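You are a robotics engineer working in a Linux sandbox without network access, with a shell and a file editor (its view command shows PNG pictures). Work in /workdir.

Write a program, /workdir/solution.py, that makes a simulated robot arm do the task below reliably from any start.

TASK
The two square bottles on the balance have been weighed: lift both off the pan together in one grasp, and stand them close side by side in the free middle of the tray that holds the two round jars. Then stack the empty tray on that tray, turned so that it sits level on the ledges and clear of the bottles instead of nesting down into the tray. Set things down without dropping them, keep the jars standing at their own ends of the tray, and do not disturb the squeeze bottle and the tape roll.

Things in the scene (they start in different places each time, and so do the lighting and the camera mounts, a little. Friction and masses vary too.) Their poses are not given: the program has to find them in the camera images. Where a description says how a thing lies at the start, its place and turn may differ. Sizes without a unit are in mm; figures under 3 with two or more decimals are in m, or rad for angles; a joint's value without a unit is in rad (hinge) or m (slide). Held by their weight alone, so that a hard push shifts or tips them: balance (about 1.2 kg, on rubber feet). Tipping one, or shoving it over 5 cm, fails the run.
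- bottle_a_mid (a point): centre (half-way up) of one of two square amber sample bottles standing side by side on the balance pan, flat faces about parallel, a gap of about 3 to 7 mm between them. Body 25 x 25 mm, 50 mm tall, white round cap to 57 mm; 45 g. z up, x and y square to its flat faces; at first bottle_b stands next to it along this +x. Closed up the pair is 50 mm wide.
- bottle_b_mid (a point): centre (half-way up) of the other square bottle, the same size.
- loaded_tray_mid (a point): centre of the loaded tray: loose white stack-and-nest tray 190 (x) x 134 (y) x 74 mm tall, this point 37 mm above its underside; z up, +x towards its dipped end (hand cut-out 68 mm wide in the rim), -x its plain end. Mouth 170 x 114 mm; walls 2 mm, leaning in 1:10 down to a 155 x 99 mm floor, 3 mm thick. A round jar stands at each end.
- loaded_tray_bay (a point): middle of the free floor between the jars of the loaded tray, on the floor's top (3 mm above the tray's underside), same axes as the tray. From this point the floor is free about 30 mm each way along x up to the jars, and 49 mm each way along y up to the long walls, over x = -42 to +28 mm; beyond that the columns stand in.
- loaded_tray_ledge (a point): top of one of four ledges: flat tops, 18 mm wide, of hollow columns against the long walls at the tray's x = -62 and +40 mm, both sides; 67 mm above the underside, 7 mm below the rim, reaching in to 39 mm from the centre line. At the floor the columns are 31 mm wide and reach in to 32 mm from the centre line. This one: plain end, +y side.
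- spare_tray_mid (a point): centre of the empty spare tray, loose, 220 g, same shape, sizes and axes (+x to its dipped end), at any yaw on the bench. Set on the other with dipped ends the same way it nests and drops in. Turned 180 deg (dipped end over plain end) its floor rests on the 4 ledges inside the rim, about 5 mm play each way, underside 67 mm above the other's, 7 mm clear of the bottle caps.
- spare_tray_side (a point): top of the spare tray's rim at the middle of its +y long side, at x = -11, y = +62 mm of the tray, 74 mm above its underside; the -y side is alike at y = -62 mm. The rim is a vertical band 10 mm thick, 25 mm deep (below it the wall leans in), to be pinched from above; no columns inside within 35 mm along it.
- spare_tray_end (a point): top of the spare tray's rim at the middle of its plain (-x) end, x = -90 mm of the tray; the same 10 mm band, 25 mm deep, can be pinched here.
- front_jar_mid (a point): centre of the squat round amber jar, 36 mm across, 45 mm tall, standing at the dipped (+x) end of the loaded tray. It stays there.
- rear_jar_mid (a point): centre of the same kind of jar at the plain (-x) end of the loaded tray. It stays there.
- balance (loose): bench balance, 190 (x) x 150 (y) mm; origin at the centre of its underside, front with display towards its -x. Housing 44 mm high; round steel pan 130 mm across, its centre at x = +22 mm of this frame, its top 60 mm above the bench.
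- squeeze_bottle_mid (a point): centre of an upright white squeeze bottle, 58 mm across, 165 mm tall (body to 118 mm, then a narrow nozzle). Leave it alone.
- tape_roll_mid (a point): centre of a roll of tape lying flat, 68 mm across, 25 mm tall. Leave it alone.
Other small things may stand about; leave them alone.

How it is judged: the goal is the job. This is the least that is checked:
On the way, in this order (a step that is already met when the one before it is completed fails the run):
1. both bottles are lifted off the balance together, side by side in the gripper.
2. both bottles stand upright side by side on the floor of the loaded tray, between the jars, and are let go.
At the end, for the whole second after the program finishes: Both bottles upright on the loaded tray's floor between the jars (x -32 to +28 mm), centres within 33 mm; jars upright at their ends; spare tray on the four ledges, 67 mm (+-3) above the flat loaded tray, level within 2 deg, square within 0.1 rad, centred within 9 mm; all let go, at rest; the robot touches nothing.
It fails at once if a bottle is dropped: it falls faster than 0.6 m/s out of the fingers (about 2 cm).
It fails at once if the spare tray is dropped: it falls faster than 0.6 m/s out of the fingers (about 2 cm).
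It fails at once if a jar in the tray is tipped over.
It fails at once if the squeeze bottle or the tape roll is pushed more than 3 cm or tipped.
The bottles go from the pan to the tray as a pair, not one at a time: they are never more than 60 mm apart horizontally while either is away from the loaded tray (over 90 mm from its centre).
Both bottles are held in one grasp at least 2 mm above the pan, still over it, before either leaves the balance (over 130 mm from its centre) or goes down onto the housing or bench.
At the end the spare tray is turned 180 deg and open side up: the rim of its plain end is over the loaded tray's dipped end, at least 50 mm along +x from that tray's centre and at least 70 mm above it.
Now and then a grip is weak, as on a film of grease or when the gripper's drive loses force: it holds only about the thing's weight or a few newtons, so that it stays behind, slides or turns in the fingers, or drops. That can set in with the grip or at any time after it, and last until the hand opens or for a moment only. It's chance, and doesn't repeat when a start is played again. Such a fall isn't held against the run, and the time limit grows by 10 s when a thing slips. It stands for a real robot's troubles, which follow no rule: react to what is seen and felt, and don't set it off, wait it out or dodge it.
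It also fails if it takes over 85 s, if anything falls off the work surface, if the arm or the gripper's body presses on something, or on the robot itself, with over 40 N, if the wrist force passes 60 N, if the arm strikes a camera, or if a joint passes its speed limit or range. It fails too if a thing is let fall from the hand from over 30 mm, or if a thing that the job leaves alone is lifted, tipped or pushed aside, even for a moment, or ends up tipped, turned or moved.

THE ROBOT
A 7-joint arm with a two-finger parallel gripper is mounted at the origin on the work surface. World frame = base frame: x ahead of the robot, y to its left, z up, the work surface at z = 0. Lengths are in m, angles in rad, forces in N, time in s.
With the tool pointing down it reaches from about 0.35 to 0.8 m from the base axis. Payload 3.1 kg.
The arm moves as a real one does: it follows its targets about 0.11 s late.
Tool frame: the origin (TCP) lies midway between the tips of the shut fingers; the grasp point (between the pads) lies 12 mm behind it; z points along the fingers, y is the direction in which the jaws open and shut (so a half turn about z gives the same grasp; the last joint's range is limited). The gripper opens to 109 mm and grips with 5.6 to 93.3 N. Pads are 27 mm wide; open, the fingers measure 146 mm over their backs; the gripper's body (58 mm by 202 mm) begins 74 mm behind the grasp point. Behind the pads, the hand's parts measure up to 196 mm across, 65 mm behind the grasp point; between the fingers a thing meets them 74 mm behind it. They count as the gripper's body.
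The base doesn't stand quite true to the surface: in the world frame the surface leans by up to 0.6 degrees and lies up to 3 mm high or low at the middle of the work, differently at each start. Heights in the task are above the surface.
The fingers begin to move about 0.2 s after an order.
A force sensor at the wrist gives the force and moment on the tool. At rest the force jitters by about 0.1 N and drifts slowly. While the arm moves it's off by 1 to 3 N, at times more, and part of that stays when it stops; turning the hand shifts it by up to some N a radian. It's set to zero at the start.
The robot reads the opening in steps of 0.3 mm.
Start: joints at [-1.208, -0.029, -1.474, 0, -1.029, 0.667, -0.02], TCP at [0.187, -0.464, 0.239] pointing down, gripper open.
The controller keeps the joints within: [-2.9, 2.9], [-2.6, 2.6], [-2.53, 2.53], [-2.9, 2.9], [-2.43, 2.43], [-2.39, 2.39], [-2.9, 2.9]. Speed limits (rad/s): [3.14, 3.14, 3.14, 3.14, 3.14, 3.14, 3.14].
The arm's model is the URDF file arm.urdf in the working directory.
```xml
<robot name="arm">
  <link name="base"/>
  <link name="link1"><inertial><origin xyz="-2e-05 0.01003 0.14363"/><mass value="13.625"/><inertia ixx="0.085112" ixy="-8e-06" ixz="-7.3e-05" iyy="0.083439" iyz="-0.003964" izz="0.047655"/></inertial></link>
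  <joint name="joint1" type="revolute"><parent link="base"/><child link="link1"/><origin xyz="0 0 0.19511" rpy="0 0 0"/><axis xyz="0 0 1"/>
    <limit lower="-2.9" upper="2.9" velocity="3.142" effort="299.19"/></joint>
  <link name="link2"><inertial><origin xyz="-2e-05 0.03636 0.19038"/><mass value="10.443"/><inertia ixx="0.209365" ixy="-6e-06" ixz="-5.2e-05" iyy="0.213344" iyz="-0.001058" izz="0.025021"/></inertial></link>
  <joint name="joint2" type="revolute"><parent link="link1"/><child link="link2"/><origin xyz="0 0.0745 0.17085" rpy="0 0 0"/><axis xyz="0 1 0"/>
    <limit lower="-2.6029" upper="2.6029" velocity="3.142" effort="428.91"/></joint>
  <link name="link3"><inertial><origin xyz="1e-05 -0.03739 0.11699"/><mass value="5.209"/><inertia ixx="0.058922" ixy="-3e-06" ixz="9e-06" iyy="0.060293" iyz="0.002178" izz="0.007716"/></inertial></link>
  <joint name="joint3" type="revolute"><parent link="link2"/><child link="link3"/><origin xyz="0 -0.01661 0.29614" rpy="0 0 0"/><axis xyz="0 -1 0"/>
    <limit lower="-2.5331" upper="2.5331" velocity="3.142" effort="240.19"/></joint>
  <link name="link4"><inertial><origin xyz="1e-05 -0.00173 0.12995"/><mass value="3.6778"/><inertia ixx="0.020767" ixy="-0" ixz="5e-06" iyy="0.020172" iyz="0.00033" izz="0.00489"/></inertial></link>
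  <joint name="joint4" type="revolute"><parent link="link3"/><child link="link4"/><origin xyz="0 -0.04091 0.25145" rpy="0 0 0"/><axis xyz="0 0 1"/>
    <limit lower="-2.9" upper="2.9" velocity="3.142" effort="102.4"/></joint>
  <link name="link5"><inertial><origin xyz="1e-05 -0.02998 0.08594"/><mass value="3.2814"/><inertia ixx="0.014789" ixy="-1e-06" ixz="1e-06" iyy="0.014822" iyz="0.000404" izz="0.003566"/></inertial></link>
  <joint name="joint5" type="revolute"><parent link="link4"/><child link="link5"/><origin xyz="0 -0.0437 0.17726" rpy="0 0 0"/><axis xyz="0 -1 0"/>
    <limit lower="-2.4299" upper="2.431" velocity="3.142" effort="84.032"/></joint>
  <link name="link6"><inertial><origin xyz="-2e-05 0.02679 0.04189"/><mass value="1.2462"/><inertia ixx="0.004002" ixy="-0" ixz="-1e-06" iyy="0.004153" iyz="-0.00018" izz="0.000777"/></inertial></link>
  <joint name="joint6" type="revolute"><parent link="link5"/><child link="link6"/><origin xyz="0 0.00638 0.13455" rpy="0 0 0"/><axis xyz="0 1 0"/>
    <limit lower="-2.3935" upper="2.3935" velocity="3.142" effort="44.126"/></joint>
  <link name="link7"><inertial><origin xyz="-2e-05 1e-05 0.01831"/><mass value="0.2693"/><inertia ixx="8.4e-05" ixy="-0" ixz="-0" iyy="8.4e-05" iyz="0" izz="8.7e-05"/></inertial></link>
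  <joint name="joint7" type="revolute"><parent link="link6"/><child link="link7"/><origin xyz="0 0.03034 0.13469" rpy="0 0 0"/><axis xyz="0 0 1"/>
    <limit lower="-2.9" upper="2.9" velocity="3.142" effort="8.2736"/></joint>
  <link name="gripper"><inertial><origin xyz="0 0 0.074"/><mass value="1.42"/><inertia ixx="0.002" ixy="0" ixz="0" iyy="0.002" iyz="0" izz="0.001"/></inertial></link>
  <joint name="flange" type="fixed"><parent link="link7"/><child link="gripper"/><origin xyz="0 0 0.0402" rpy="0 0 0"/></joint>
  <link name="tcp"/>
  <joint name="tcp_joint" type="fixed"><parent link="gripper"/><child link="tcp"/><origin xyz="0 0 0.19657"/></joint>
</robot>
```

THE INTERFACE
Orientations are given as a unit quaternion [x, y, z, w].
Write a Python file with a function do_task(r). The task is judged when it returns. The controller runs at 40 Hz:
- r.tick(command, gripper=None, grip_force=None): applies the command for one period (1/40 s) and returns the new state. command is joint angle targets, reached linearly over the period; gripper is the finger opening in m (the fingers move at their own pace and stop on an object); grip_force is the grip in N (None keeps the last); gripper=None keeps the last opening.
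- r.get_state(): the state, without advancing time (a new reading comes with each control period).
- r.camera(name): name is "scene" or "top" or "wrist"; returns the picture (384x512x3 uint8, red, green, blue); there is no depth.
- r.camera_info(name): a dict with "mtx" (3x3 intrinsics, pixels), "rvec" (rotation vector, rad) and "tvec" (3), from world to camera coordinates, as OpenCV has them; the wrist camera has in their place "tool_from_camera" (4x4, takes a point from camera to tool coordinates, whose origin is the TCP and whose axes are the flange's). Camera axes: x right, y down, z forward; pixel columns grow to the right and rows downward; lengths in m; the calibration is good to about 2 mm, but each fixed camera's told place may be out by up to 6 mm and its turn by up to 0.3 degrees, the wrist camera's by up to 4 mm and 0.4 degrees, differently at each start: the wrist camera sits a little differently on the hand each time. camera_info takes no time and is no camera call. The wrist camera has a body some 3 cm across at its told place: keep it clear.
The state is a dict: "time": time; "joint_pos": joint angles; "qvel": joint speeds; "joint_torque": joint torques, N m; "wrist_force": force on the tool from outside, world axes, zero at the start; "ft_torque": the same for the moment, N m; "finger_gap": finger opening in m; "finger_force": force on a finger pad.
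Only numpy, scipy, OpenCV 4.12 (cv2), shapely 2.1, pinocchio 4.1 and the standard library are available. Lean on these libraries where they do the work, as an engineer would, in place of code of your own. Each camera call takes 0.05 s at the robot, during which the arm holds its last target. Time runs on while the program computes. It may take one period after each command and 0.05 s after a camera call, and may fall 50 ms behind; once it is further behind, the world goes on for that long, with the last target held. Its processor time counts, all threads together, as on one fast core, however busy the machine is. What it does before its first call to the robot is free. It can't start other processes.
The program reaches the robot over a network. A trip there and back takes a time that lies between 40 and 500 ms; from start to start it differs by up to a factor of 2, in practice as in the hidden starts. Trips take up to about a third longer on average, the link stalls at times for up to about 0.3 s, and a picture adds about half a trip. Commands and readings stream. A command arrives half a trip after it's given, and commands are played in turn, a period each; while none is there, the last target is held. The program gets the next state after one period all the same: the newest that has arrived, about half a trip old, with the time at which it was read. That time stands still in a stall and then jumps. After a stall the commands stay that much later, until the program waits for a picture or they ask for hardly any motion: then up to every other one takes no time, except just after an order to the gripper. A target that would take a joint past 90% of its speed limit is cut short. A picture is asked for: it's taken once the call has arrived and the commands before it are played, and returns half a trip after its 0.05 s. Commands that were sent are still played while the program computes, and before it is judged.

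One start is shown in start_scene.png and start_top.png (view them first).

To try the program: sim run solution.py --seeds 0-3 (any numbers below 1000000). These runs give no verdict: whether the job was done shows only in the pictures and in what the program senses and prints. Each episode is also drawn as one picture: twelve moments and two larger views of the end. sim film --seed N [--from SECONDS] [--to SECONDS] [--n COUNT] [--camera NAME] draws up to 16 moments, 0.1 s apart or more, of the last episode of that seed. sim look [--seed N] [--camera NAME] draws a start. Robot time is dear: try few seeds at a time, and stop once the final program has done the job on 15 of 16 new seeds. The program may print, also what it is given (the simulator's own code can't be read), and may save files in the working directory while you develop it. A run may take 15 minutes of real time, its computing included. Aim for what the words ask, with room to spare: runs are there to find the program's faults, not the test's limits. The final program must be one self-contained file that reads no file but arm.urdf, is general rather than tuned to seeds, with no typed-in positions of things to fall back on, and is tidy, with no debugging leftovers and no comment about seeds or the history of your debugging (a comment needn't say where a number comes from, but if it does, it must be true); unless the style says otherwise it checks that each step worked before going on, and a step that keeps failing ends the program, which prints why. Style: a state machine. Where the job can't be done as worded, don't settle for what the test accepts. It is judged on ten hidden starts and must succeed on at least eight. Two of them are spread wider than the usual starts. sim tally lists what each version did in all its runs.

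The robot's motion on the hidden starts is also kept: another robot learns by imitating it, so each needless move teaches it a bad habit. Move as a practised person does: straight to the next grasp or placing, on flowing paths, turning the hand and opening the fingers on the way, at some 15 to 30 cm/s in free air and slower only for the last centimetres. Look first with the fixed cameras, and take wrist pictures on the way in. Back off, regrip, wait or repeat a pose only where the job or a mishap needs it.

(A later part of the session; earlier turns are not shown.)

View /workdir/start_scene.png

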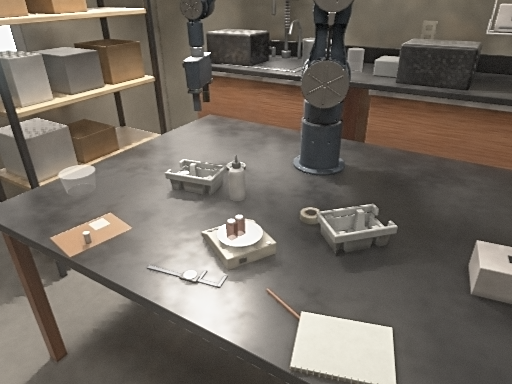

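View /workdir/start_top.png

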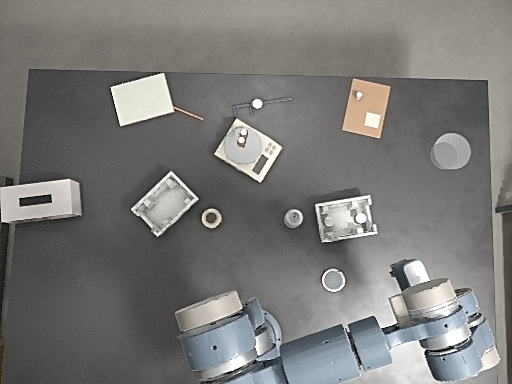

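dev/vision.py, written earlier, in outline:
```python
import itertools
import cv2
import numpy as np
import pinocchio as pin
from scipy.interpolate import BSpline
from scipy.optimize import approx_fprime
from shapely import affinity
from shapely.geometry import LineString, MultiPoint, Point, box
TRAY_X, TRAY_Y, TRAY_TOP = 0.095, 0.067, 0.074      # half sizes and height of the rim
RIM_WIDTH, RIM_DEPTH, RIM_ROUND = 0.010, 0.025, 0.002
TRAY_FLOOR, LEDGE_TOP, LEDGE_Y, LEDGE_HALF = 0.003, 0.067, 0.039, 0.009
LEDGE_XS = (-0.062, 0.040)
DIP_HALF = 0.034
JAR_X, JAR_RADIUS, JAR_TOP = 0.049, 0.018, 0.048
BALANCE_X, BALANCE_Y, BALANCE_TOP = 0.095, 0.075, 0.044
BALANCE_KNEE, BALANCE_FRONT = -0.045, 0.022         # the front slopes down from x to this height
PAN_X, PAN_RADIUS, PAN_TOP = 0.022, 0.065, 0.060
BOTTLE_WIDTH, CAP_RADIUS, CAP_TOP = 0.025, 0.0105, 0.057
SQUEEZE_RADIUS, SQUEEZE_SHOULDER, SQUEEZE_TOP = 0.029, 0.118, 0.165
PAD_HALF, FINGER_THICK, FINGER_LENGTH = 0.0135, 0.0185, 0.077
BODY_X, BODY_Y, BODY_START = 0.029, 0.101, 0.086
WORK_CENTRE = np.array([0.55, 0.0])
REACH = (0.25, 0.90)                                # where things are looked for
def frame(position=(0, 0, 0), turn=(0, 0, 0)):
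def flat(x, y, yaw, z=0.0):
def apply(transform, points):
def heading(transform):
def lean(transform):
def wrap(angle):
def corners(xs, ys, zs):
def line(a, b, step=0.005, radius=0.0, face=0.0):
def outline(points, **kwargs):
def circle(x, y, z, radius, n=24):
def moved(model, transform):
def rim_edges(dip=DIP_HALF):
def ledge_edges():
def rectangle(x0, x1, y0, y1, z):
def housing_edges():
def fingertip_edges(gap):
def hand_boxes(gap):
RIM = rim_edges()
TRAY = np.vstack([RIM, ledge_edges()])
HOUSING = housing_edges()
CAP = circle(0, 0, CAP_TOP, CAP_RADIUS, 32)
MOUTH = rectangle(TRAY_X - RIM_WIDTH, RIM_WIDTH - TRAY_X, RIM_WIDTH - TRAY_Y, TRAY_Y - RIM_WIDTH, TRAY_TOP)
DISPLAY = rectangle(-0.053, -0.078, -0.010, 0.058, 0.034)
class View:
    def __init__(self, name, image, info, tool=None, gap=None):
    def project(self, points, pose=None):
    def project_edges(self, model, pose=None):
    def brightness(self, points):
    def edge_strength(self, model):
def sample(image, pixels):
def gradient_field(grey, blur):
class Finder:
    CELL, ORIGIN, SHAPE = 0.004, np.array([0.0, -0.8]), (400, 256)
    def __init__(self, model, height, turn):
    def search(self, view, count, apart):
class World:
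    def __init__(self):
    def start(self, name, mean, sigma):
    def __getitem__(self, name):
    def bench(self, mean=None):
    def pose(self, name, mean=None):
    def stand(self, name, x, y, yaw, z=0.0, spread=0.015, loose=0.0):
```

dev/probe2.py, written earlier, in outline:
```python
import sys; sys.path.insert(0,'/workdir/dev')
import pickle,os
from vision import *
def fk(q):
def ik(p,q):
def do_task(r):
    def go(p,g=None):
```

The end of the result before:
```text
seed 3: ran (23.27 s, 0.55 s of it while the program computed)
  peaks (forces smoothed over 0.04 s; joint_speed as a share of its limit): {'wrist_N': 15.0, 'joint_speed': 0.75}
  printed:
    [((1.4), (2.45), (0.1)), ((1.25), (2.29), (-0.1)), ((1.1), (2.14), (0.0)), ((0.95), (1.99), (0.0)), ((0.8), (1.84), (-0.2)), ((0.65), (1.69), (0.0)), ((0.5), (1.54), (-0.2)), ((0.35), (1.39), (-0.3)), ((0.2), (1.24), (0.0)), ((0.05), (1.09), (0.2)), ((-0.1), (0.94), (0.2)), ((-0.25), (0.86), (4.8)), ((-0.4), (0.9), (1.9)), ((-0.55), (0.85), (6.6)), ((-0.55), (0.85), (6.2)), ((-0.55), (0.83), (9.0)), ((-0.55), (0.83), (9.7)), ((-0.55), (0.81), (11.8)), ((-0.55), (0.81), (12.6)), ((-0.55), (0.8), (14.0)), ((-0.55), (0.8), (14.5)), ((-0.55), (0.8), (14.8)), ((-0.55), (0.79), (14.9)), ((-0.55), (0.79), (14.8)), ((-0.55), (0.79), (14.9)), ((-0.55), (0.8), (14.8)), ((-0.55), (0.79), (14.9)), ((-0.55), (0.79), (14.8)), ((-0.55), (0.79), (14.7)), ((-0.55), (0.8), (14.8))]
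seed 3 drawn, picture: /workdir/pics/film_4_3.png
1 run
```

```bash
cd /workdir; cat > dev/t_cal.py <<'E'
import sys,pickle,time; sys.path.insert(0,'dev')
from vision import *
from scipy.optimize import least_squares
np.set_printoptions(precision=2,suppress=True,linewidth=200)
d=pickle.load(open(sys.argv[1],'rb')); print(d['wrist_info'])
obs=[];ims=[]
for p in d['pics']:
    v=View('wrist',p['im'],d['wrist_info'],p['T'],p['st']['finger_gap'])
    hid=[apply(v.tool,b) for b in hand_boxes(v.gap)]
    W=World();W.stand('s',*d['tray'][:3],loose=.003); sh=W.fit_thing(v,'s',TRAY,hidden=hid,search=20)
    M=moved(TRAY,W.pose('s'));keep=visible(v,M,hid); px,n=v.project_edges(M[keep]); o,f=find_edges(v.grey,px,n,2.5)
    f&=np.abs(o)<1.5
    obs.append((v,TRAY[keep][f],(px+n*o[:,None])[f],n[f])); print(round(sh,2),f.sum(),(W.pose('s')[:3,3]*1e3),np.round(heading(W.pose('s')),4))
    im=p['im'].copy()
    for a,b,c in zip(px[f],n[f],o[f]): cv2.line(im,tuple(a.round().astype(int).tolist()),tuple((a+b*c*10).round().astype(int).tolist()),(255,0,0))
    ims.append(im[:320])
cv2.imwrite('/tmp/m.png',np.vstack([np.hstack(ims[i:i+3]) for i in range(0,12,3)])[...,::-1])
def res(x,free,parts=False):
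    x=x*free;r=[]
    T=flat(*d['tray'][:3])@frame(x[:3],x[3:6])
    for k,(v,M,px,n) in enumerate(obs):
        M=M.copy(); rim=M[:,6]>0; M[rim,6]+=x[16]; M[~rim,6]+=x[17]
        u=v.project_edges(moved(M,T),v.told@frame(x[6:9],x[9:12])@frame(x[19+6*k:22+6*k],x[22+6*k:25+6*k]))[0]
        c=v.mtx[:2,2]; w=(u-c)/v.mtx[0,0]; w=w*(1+x[12]+x[13]*(w**2).sum(1,keepdims=True)); u=w*v.mtx[0,0]+c+x[14:16]*1e3
        r.append(((u-px)*n).sum(1)+x[18]*1e3)
    return r if parts else np.r_[np.concatenate(r),x[19:]*100]
N=19+6*len(obs)
for name,fr in[('pose',range(12)),('bias',[*range(12),16,17]),('k1',[*range(12),13,16,17]),('f,k1',[*range(14),16,17]),('all',range(19)),('perview',[*range(12),13,16,17,*range(19,N)])]:
    free=np.zeros(N);free[list(fr)]=1
    s=least_squares(res,np.zeros(N),args=(free,),loss='soft_l1',f_scale=.4,x_scale=1e-3)
    x=s.x*free;print(name,'rms',np.array([r.std() for r in res(x,free,True)]),'\n  tray',x[:6]*1e3,'cam',x[6:12]*1e3,'f,k1,c,bias',x[12:19]*1e3)
print(x[19:].reshape(-1,6)*1e3)
E
python dev/t_cal.py data/p2_0.pkl
```

View /tmp/m.png

```text
{'mtx': array([[337.01,   0.  , 254.57],
       [  0.  , 337.01, 189.74],
       [  0.  ,   0.  ,   1.  ]]), 'tool_from_camera': array([[ 0.  ,  0.96,  0.28, -0.08],
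       [-1.  ,  0.  , -0.  , -0.02],
       [-0.  , -0.28,  0.96, -0.18],
       [ 0.  ,  0.  ,  0.  ,  1.  ]])}
0.81 120 [483.82  38.09   0.99] 0.8799
0.82 55 [482.79  37.95   0.2 ] 0.8792
0.88 92 [484.11  37.91   0.95] 0.8785
0.84 72 [485.82  37.74   0.98] 0.8784
0.77 56 [485.54  38.1    2.12] 0.879
0.79 75 [482.17  36.4   -0.47] 0.8752
0.88 98 [485.97  37.97   1.91] 0.8786
0.84 104 [481.69  38.09  -1.51] 0.8771
0.86 112 [486.79  38.52   3.47] 0.8841
0.77 68 [483.3   37.7   -0.16] 0.8782
0.86 127 [482.54  37.51  -0.1 ] 0.878
0.86 88 [484.39  37.86   0.35] 0.8789
pose rms [0.56 0.85 0.3  1.31 0.49 0.89 0.76 1.14 1.6  0.33 0.3  0.33] 
  tray [ 3.62  4.34 -4.41  5.94  0.99  3.5 ] cam [ -4.7   -1.57   4.33  -0.94  14.93 -13.93] f,k1,c,bias [-0. -0.  0.  0.  0.  0.  0.]
bias rms [0.54 0.86 0.28 1.36 0.42 0.56 0.76 1.22 1.58 0.29 0.28 0.34] 
  tray [ 3.71  4.34 -4.4   6.22 -0.59  3.7 ] cam [ -4.46  -1.6    3.15  -1.21  14.35 -14.56] f,k1,c,bias [-0.    0.    0.   -0.    0.46  0.23  0.  ]
k1 rms [0.54 0.87 0.29 1.36 0.42 0.54 0.76 1.21 1.57 0.27 0.26 0.33] 
  tray [ 3.77  4.32 -4.32  5.97 -1.33  4.06] cam [ -4.53  -1.64   3.63  -1.35  14.64 -14.99] f,k1,c,bias [-0.   -6.51 -0.   -0.    0.39  0.26  0.  ]
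f,k1 rms [0.54 0.87 0.29 1.36 0.42 0.55 0.76 1.21 1.57 0.27 0.26 0.33] 
  tray [ 3.75  4.31 -4.31  5.78 -1.04  3.99] cam [ -4.54  -1.66   3.99  -1.4   14.7  -14.92] f,k1,c,bias [-1.38 -6.77  0.    0.    0.39  0.26  0.  ]
all rms [0.47 0.88 0.23 1.37 0.34 0.59 0.73 1.22 1.57 0.26 0.26 0.28] 
  tray [ 3.7   4.28 -4.22  5.    0.23  3.14] cam [ -4.18  -1.53   2.64  -7.74  16.35 -14.29] f,k1,c,bias [ 3.92 -7.54  1.1   2.4   0.37  0.38 -0.1 ]
perview rms [0.22 0.17 0.15 0.22 0.21 0.21 0.14 0.18 0.17 0.19 0.2  0.2 ] 
  tray [  4.21   3.8   -1.35  -1.75  -9.16 -18.11] cam [ 0.37  0.91  2.94  3.51 -2.67  3.86] f,k1,c,bias [ 0.   -1.59 -0.    0.   -0.13  0.35  0.  ]
[[-0.21  0.82  0.47  2.06  1.03  1.  ]
 [ 0.39  0.39 -0.66 -0.58  1.63 -0.03]
 [ 0.25  0.19  0.44  0.22 -0.14 -0.22]
 [-0.69  0.2   0.59 -0.99 -2.53 -1.24]
 [-1.33  0.48  1.2  -1.86  2.36  1.26]
 [ 0.37 -1.28 -2.35  2.45  1.52 -3.09]
 [-0.75 -1.5   1.87 -2.82 -1.61 -1.38]
 [ 1.38  0.11 -2.56  1.03  2.55  1.28]
 [ 0.89  0.36  4.63 -1.01 -2.36  3.16]
 [ 0.24  0.71 -1.29  2.94 -0.48  0.71]
 [-0.42 -0.42 -0.94 -0.33 -1.25 -1.17]
 [-0.12 -0.18 -0.38 -0.68 -0.65 -0.27]]
```

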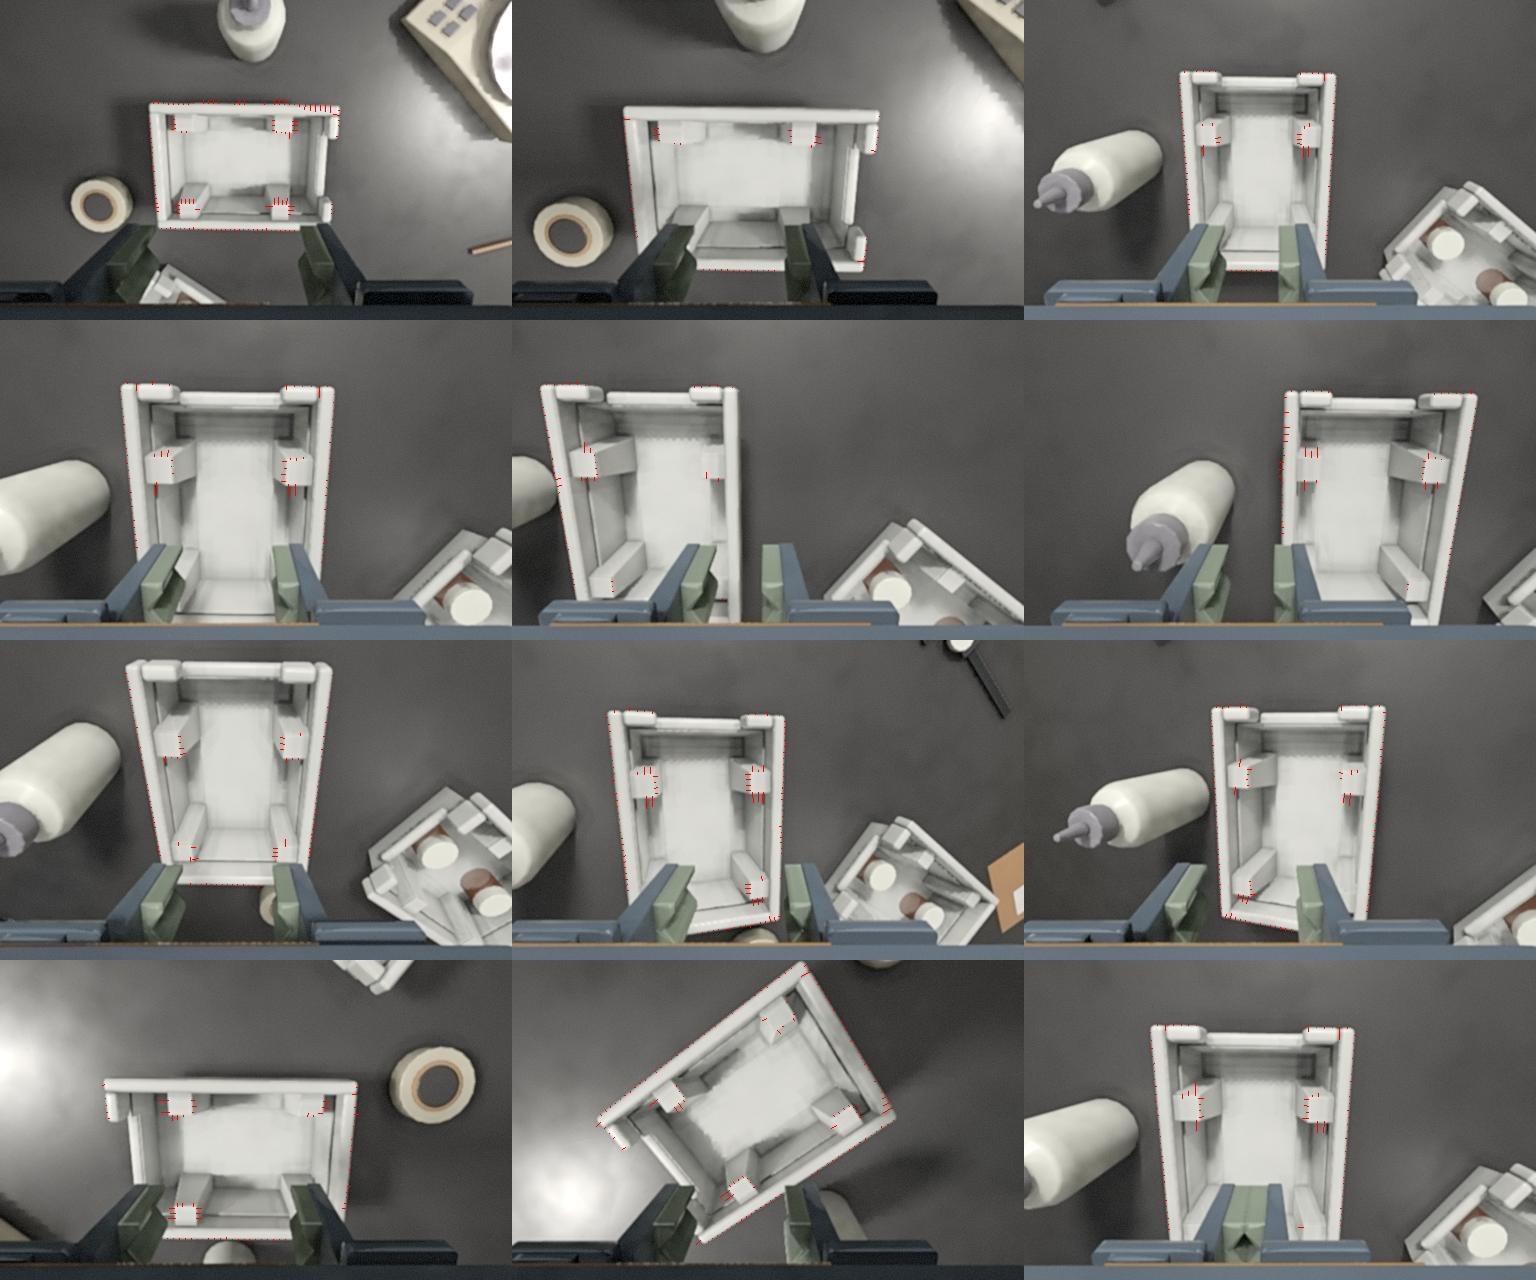

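```bash
cd /workdir; cat >> dev/t_cal.py <<'E'
from probe2 import fk
X=np.array(d['wrist_info']['tool_from_camera'])
for k,p in enumerate(d['pics']):
    o=[]
    L=[s for q,s in d['log'] if s['time']<=p['s0']['time']]
    for s in (L[-1],L[-4],L[-7]):
        E=np.linalg.inv(p['T']@X)@fk(s['joint_pos'])@X; o.append(np.r_[E[:3,3],pin.log3(E[:3,:3])]*1e3)
    print(k,round(p['st']['time']-p['s0']['time'],3),x[19+6*k:25+6*k]*1e3,*o)
for p in d['pics']: print(p['st']['joint_pos'],p['st']['qvel']*1e3,p['st']['joint_torque'])
E
python dev/t_cal.py data/p2_0.pkl | tail -24
```

```text
0 0.158 [-0.21  0.82  0.47  2.06  1.03  1.  ] [-0.07 -0.09 -0.02  0.03 -0.1   0.21] [-0.07 -0.19  0.    0.14 -0.25  0.8 ] [-0.11 -0.3  -0.02  0.27 -0.61  2.99]
1 0.167 [ 0.39  0.39 -0.66 -0.58  1.63 -0.03] [-0.11 -0.27  0.57  1.94 -1.69 -0.49] [-0.68 -1.01  0.6   5.82 -4.77 -1.31] [-0.49  0.95 -5.29  4.8  -3.87 -1.05]
2 0.167 [ 0.25  0.19  0.44  0.22 -0.14 -0.22] [-0.33  0.03  0.36 -0.38  0.09 -1.84] [-0.74  0.    0.41 -0.35  1.33 -5.87] [ -1.79  -0.22   0.62  -0.16   4.98 -17.5 ]
3 0.167 [-0.69  0.2   0.59 -0.99 -2.53 -1.24] [-1.35  0.53  2.35 -5.82 -6.59 -1.86] [-1.2   1.96 -2.99 -5.14 -5.87 -1.65] [ -0.54   5.15 -15.89  -2.25  -2.69  -0.75]
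4 0.167 [-1.33  0.48  1.2  -1.86  2.36  1.26] [-0.01  0.05  0.3  -0.19 -0.42  0.79] [0.29 0.04 0.24 1.33 1.57 3.25] [-3.8  -0.51  0.72  2.58  3.3   3.83]
5 0.167 [ 0.37 -1.28 -2.35  2.45  1.52 -3.09] [-0.34 -0.14 -2.42  3.8   3.88 -2.07] [-0.32  0.04 -3.65  4.08  4.54 -5.52] [ 5.75  0.23 -3.55  3.11  3.65 -6.21]
6 0.167 [-0.75 -1.5   1.87 -2.82 -1.61 -1.38] [-0.29 -2.81  5.01 -3.71 -5.   -2.54] [-1.12 -3.13  5.4   3.35 -3.57 -2.36] [-6.48  0.47  4.54 25.72 -0.93 -1.4 ]
7 0.158 [ 1.38  0.11 -2.56  1.03  2.55  1.28] [ 0.48  1.24 -3.38  2.27  0.57  0.47] [ 0.84  0.93 -3.6  -4.1  -5.09 -2.65] [  4.46  -3.11  -2.38 -24.03 -22.71 -10.19]
8 0.167 [ 0.89  0.36  4.63 -1.01 -2.36  3.16] [ 4.51  0.85  8.57 -6.99 -8.39  7.67] [ 5.01  1.67  9.81 -7.68  1.87 16.1 ] [-2.5   1.78  5.41 -5.4  46.09 28.9 ]
9 0.167 [ 0.24  0.71 -1.29  2.94 -0.48  0.71] [-0.27  0.46 -0.6   0.43 -1.01 -2.38] [-0.85  0.91 -0.55 -0.24 -0.79 -7.45] [ -1.73   0.97  -0.64  -0.52   0.39 -20.35]
10 0.167 [-0.42 -0.42 -0.94 -0.33 -1.25 -1.17] [-1.05 -0.02 -0.29  0.    1.61 -6.95] [ -2.37  -0.65  -0.54  -0.18   6.09 -21.81] [ -5.79  -3.76  -1.43  -0.25  17.57 -60.63]
11 0.167 [-0.12 -0.18 -0.38 -0.68 -0.65 -0.27] [-0.17  0.16  0.17 -0.32 -0.62  0.83] [-0.04  0.25  0.12 -0.24 -1.21  3.19] [ 0.47  0.37 -0.06 -0.09 -3.01 10.  ]
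[ 0.05 -0.07 -1.51 -0.   -1.05  0.65 -2.42] [ 4.55  0.42  0.49  3.22  0.63 -0.74 -0.05] [  5.26 -39.02  52.88  -4.07   5.06   0.79  -0.15]
[ 0.05  0.01 -1.6  -0.   -1.12  0.41 -2.42] [-0.71 -2.03  2.41 -3.12 -3.86 -4.58 -2.13] [  3.89 -56.59  49.14  -3.88   1.85  -0.75  -0.06]
[ 0.05 -0.04 -1.56 -0.   -1.09  0.54 -0.85] [-0.26  0.65  3.   -1.98  0.05  3.1   0.39] [  3.41 -47.86  52.47  -3.72   4.47   0.82   0.14]
[ 0.05  0.05 -1.62 -0.   -1.13  0.34 -0.85] [ -0.37  -4.79 -10.98   1.75 -14.96   5.97  -1.31] [  3.01 -56.03  49.59  -3.54   0.59  -0.5    0.06]
[-0.04  0.17 -1.47  0.   -1.03  0.48 -0.93] [ 6.49 -5.38 -0.69  0.73  1.67  5.62 -1.4 ] [  3.96 -66.95  50.26  -3.21   4.19   0.79  -0.11]
[ 0.19 -0.15 -1.76 -0.   -1.23  0.3  -0.7 ] [-6.06 15.43 -2.15  0.84 -3.62 -0.41  1.28] [ -3.28 -35.35  44.38  -3.25   0.71  -0.63   0.14]
[ 0.23  0.22 -1.39 -0.19 -0.97  0.79 -0.68] [  7.68 -31.4    4.35  -3.1    4.92  12.18   1.36] [  4.17 -63.55  50.76  -5.8    3.34   1.82  -0.14]
[ 0.3  -0.2  -1.79 -0.25 -1.25  0.14 -0.57] [ -5.15  38.04  -5.72  -0.74 -10.22  -6.37   5.81] [ -2.16 -35.11  47.53  -6.88   1.35  -1.34   0.12]
[-0.11  0.23 -1.38  0.16 -0.96  0.82 -0.99] [ 16.16 -39.87  -1.72  12.09   0.98  17.33  -5.38] [  2.37 -60.86  49.65   0.12   3.35   1.9   -0.17]
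[ 0.05  0.01 -1.6   0.   -1.12  0.41  0.72] [-1.41 10.7   4.03 -2.31  1.07  1.05  2.08] [  2.45 -43.57  51.92  -4.15   3.71   0.8    0.17]
[ 0.13 -0.01 -1.62 -0.   -1.13  0.4   1.43] [-1.6  -6.53 -5.56  0.19 -1.44 -2.53  6.69] [ -1.42 -55.32  45.19  -3.26   1.37  -0.65   0.1 ]
[ 0.05  0.03 -1.62 -0.   -1.13  0.36 -0.85] [-6.06  3.47  1.36 -2.92  7.19 -0.12 -1.  ] [ -4.29 -44.27  51.35  -2.11   3.36  -0.77  -0.17]
```

```bash
cd /workdir; python - <<'E'
s=open('dev/t_cal.py').read()
s=s[:s.index("for name,fr in")]+'''
from probe2 import fk
from scipy.interpolate import CubicHermiteSpline
X=np.array(d['wrist_info']['tool_from_camera'])
for tau in(0.03,.05,.065,.08,.1,.12):
    for p,o in zip(d['pics'],obs):
        a,b=p['s0'],p['st']; o[0].tool=fk(CubicHermiteSpline([a['time'],b['time']],[a['joint_pos'],b['joint_pos']],[a['qvel'],b['qvel']])(b['time']-tau)); o[0].told=o[0].tool@X
    free=np.zeros(N);free[[*range(12),16,17]]=1
    s=least_squares(res,np.zeros(N),args=(free,),loss='soft_l1',f_scale=.4,x_scale=1e-3)
    x=s.x*free;print(tau,round(s.cost),'rms',np.array([r.std() for r in res(x,free,True)]),'\\n  tray',x[:6]*1e3,'cam',x[6:12]*1e3,'f,k1,c,bias',x[12:19]*1e3)
'''
open('dev/t_cal2.py','w').write(s)
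E
python dev/t_cal2.py data/p2_0.pkl | tail -12
```

```text
0.03 140 rms [0.41 0.79 0.22 1.52 0.35 0.47 0.63 0.84 1.21 0.26 0.25 0.31] 
  tray [ 3.82  4.29 -4.17  5.53 -1.85  2.47] cam [ -3.87  -1.44   3.4   -0.76  12.35 -13.77] f,k1,c,bias [-0.   -0.   -0.   -0.    0.33  0.28  0.  ]
0.05 104 rms [0.37 0.68 0.19 1.24 0.31 0.44 0.55 0.64 0.9  0.24 0.24 0.28] 
  tray [ 3.9   4.21 -3.87  4.02 -2.68  1.06] cam [ -3.53  -1.29   3.57  -0.46  11.23 -12.52] f,k1,c,bias [ 0.   -0.   -0.    0.    0.21  0.31  0.  ]
0.065 76 rms [0.34 0.57 0.17 0.91 0.27 0.42 0.52 0.49 0.64 0.24 0.23 0.25] 
  tray [ 3.95  4.12 -3.68  2.44 -3.3  -0.43] cam [ -3.2   -1.18   3.78  -0.17  10.12 -11.18] f,k1,c,bias [-0.   -0.   -0.    0.    0.1   0.33  0.  ]
0.08 53 rms [0.33 0.47 0.16 0.57 0.29 0.38 0.52 0.36 0.4  0.25 0.23 0.24] 
  tray [ 3.98  4.03 -3.59  0.61 -3.98 -2.1 ] cam [-2.73 -1.13  4.08  0.01  8.58 -9.8 ] f,k1,c,bias [ 0.   -0.    0.    0.   -0.01  0.35  0.  ]
0.1 44 rms [0.31 0.35 0.17 0.29 0.42 0.29 0.53 0.23 0.23 0.3  0.24 0.35] 
  tray [ 3.95  3.9  -3.7  -1.67 -4.53 -4.02] cam [-1.72 -1.23  4.66  0.    5.31 -8.59] f,k1,c,bias [ 0.    0.    0.   -0.   -0.17  0.37  0.  ]
0.12 70 rms [0.31 0.38 0.22 0.62 0.6  0.29 0.59 0.24 0.47 0.38 0.28 0.49] 
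  tray [ 3.91  3.75 -4.18 -4.19 -4.81 -5.83] cam [-0.77 -1.41  5.56  0.03  2.19 -7.25] f,k1,c,bias [-0.    0.    0.   -0.   -0.29  0.39  0.  ]
```

```bash
cd /workdir; python -c "
import pickle,cv2,numpy as np
P=pickle.load(open('data/p1.pkl','rb'))['pics'];Q=pickle.load(open('data/p2_0.pkl','rb'))['pics']
o=[]
for p in (P[1],P[3],Q[0],Q[3],Q[9]):
    im=p['im'][210:310,110:360].astype(np.float32); g=im[...,1]-(im[...,0]+im[...,2])/2
    o.append(np.hstack([im,np.dstack([60+g*6]*3)]).clip(0,255).astype(np.uint8))
cv2.imwrite('/tmp/m.png',cv2.resize(np.vstack(o),None,fx=3,fy=3,interpolation=cv2.INTER_CUBIC)[...,::-1])"
```

View /tmp/m.png

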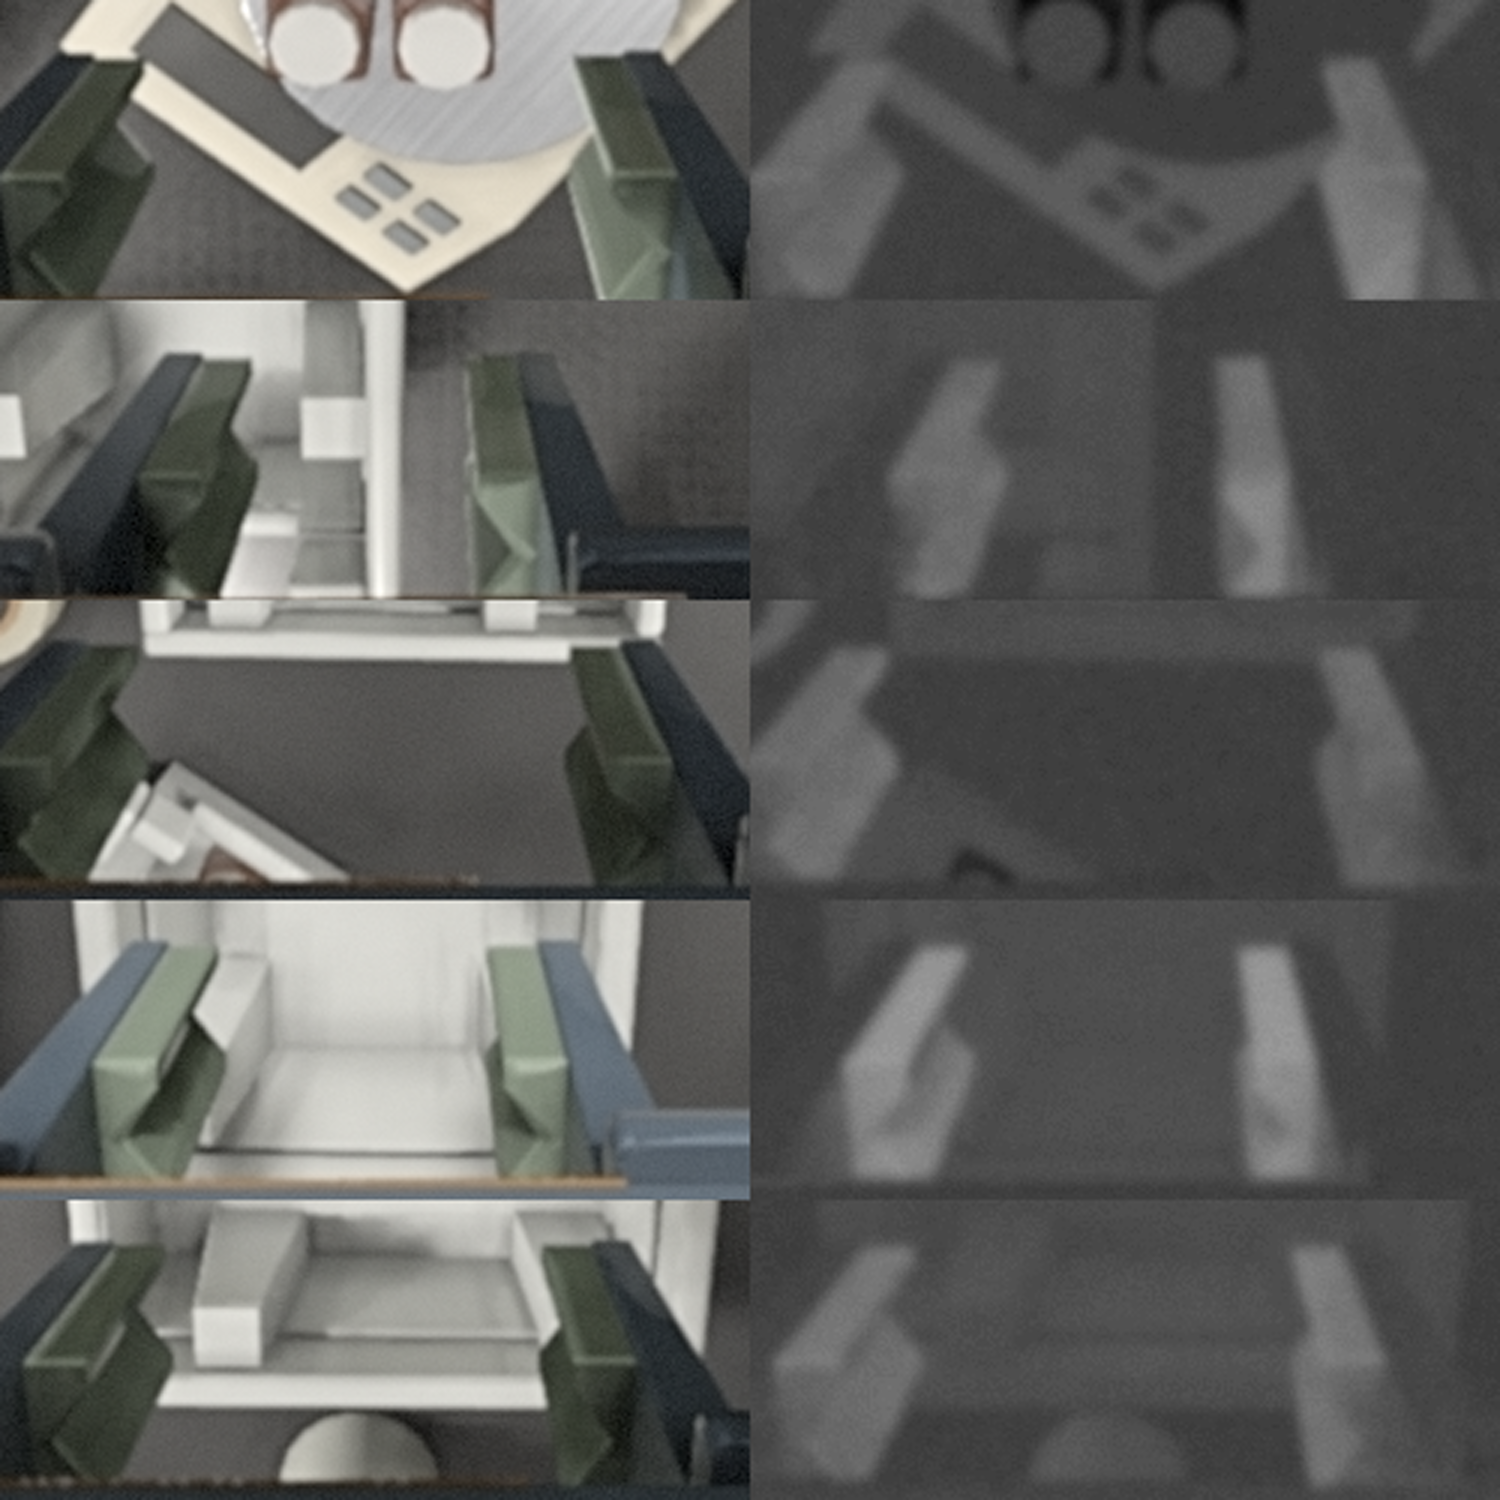

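```bash
cd /workdir; python - <<'E'
s=open('dev/t_cal.py').read()
s=s[:s.index("for name,fr in")].replace("print(","(lambda *a:0)(")+'''
from probe2 import fk
from scipy.interpolate import CubicHermiteSpline
X=np.array(d['wrist_info']['tool_from_camera'])
for p,o in zip(d['pics'],obs):
    a,b=p['s0'],p['st']; o[0].tool=fk(CubicHermiteSpline([a['time'],b['time']],[a['joint_pos'],b['joint_pos']],[a['qvel'],b['qvel']])(b['time']-.095)); o[0].told=o[0].tool@X
free=np.zeros(N);free[[*range(12),16,17,*range(19,N)]]=1
def r2(x): return np.r_[res(x,free)[:-72],x[19:]*np.tile([1e4]*3+[3e3]*3,12)*.4,(x[2]+.0021)*2e4,x[6:9]*300,x[9:12]*200]
x=least_squares(r2,np.zeros(N),loss='soft_l1',f_scale=1,x_scale=1e-3).x*free
print(x[:19]*1e3, x[19:].reshape(-1,6).std(0)*1e3)
C=X@frame(x[6:9],x[9:12]); print('cam in tool',C[:3,3]*1e3,X[:3,3]*1e3,pin.log3(C[:3,:3]@X[:3,:3].T)*1e3)
def model(g,xt,xu,yo,yi):
    y=g/2
    return [line((xt,y+.007,0),(xt,y+.001,0),.001),line((xt,-y-.001,0),(xt,-y-.007,0),.001),
      line((xu,y+yo,-.022),(xt,y+yo,-.002),.002),line((xt,-y-yo,-.002),(xu,-y-yo,-.022),.002),
      line((xt,y+yi,-.002),(xt*.6+xu*.4,y+yi,-.009),.002),line((xt*.6+xu*.4,-y-yi,-.009),(xt,-y-yi,-.002),.002)]
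for p in d['pics']:
    im=p['im'].astype(np.float32); g=cv2.GaussianBlur(8*(im[...,1]-(im[...,0]+im[...,2])/2),(0,0),.8)
    v=View('wrist',p['im'],d['wrist_info'],np.eye(4)); v.pose=C; out=[]
    for M in model(p['st']['finger_gap'],-.0105,-.0115,.008,0):
        px,n=v.project_edges(M); o,f=find_edges(g,px,n,4); out+=[np.median(o),o.std()]
    print(round(p['st']['finger_gap'],4),np.array(out[::2]),np.array(out[1::2]))
'''
open('dev/t_cal3.py','w').write(s)
E
python dev/t_cal3.py data/p2_0.pkl
```

```text
[ 4.05  3.98 -2.1  -0.81 -7.32 -4.11 -1.37  0.02  2.82  2.32  4.16 -8.86  0.    0.   -0.    0.   -0.06  0.36 -0.  ] [0.14 0.09 0.21 0.3  0.4  0.17]
cam in tool [ -83.25  -14.07 -174.69] [ -84.06  -15.45 -177.39] [ 1.49 -2.32 -9.67]
0.08 [3.5  3.5  3.5  3.25 3.5  3.5 ] [0.   0.   0.15 0.66 0.   0.  ]
0.05 [3.5 3.5 3.5 3.  3.5 3.5] [2.61 0.19 0.   0.5  0.   0.  ]
0.0301 [ 3.5  3.5  3.5  3.5  3.5 -3.5] [0. 0. 0. 0. 0. 0.]
0.05 [ 3.5  3.5  3.5  3.5  3.5 -3.5] [0. 0. 0. 0. 0. 0.]
0.0259 [3.5 3.5 3.5 3.5 3.5 3.5] [0. 0. 0. 0. 0. 0.]
0.0259 [3.5 3.5 3.5 3.5 3.5 3.5] [0. 0. 0. 0. 0. 0.]
0.05 [3.5 3.5 3.5 3.5 3.5 3.5] [0. 0. 0. 0. 0. 0.]
0.05 [ 3.5  3.5  3.5  3.5  3.5 -3.5] [0. 0. 0. 0. 0. 0.]
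0.05 [3.5 3.5 3.5 3.5 3.5 3.5] [0. 0. 0. 0. 0. 0.]
0.0701 [3.5 3.5 3.5 3.5 3.5 3.5] [0. 0. 0. 0. 0. 0.]
0.05 [3.5 3.5 3.5 3.5 3.5 3.5] [2.61 0.   0.   0.   0.   0.  ]
0.0006 [ 3.5   3.5   3.5   3.5  -2.5  -3.25] [0.   0.   0.   0.   0.22 0.25]
```

```bash
cd /workdir; sed -i 's/o,f=find_edges(g,px,n,4)/o,f=find_edges(g,px,-n,4)/' dev/t_cal3.py; python dev/t_cal3.py data/p2_0.pkl
```

```text
[ 4.05  3.98 -2.1  -0.81 -7.32 -4.11 -1.37  0.02  2.82  2.32  4.16 -8.86  0.    0.   -0.    0.   -0.06  0.36 -0.  ] [0.14 0.09 0.21 0.3  0.4  0.17]
cam in tool [ -83.25  -14.07 -174.69] [ -84.06  -15.45 -177.39] [ 1.49 -2.32 -9.67]
0.08 [0.48 1.55 1.5  2.5  2.   1.14] [0.25 0.24 0.28 0.23 0.   0.3 ]
0.05 [-0.17  1.58  1.5   2.    1.   -0.28] [0.34 0.3  0.5  0.24 0.29 0.24]
0.0301 [1.01 1.1  1.5  1.5  0.75 0.  ] [0.23 0.22 0.2  0.22 0.26 0.11]
0.05 [1.   1.5  1.5  1.5  0.48 0.01] [0.37 0.19 0.2  0.15 0.17 0.08]
0.0259 [ 1.01  2.    1.75  1.   -0.45  0.62] [0.18 0.19 0.39 0.29 0.24 0.25]
0.0259 [1.5 1.5 1.5 1.5 0.5 0.5] [0.   0.41 0.   0.26 0.   0.  ]
0.05 [ 1.    1.5   1.5   2.    1.02 -0.03] [0.44 0.24 0.42 0.23 0.24 0.22]
0.05 [1.   1.5  1.5  2.   0.49 0.25] [0.26 0.24 0.3  0.17 0.23 0.21]
0.05 [ 1.5   1.    2.    1.5   1.04 -0.07] [0.21 0.24 0.23 0.26 0.26 0.24]
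0.0701 [1.   1.5  2.   2.   1.25 0.12] [0.06 0.19 0.27 0.24 0.3  0.12]
0.05 [0.59 1.   2.   1.5  0.21 0.61] [0.29 0.47 0.23 0.11 0.29 0.11]
0.0006 [ 1.    1.    1.5   1.   -2.75 -1.5 ] [0.24 0.19 0.07 0.11 0.41 0.22]
```

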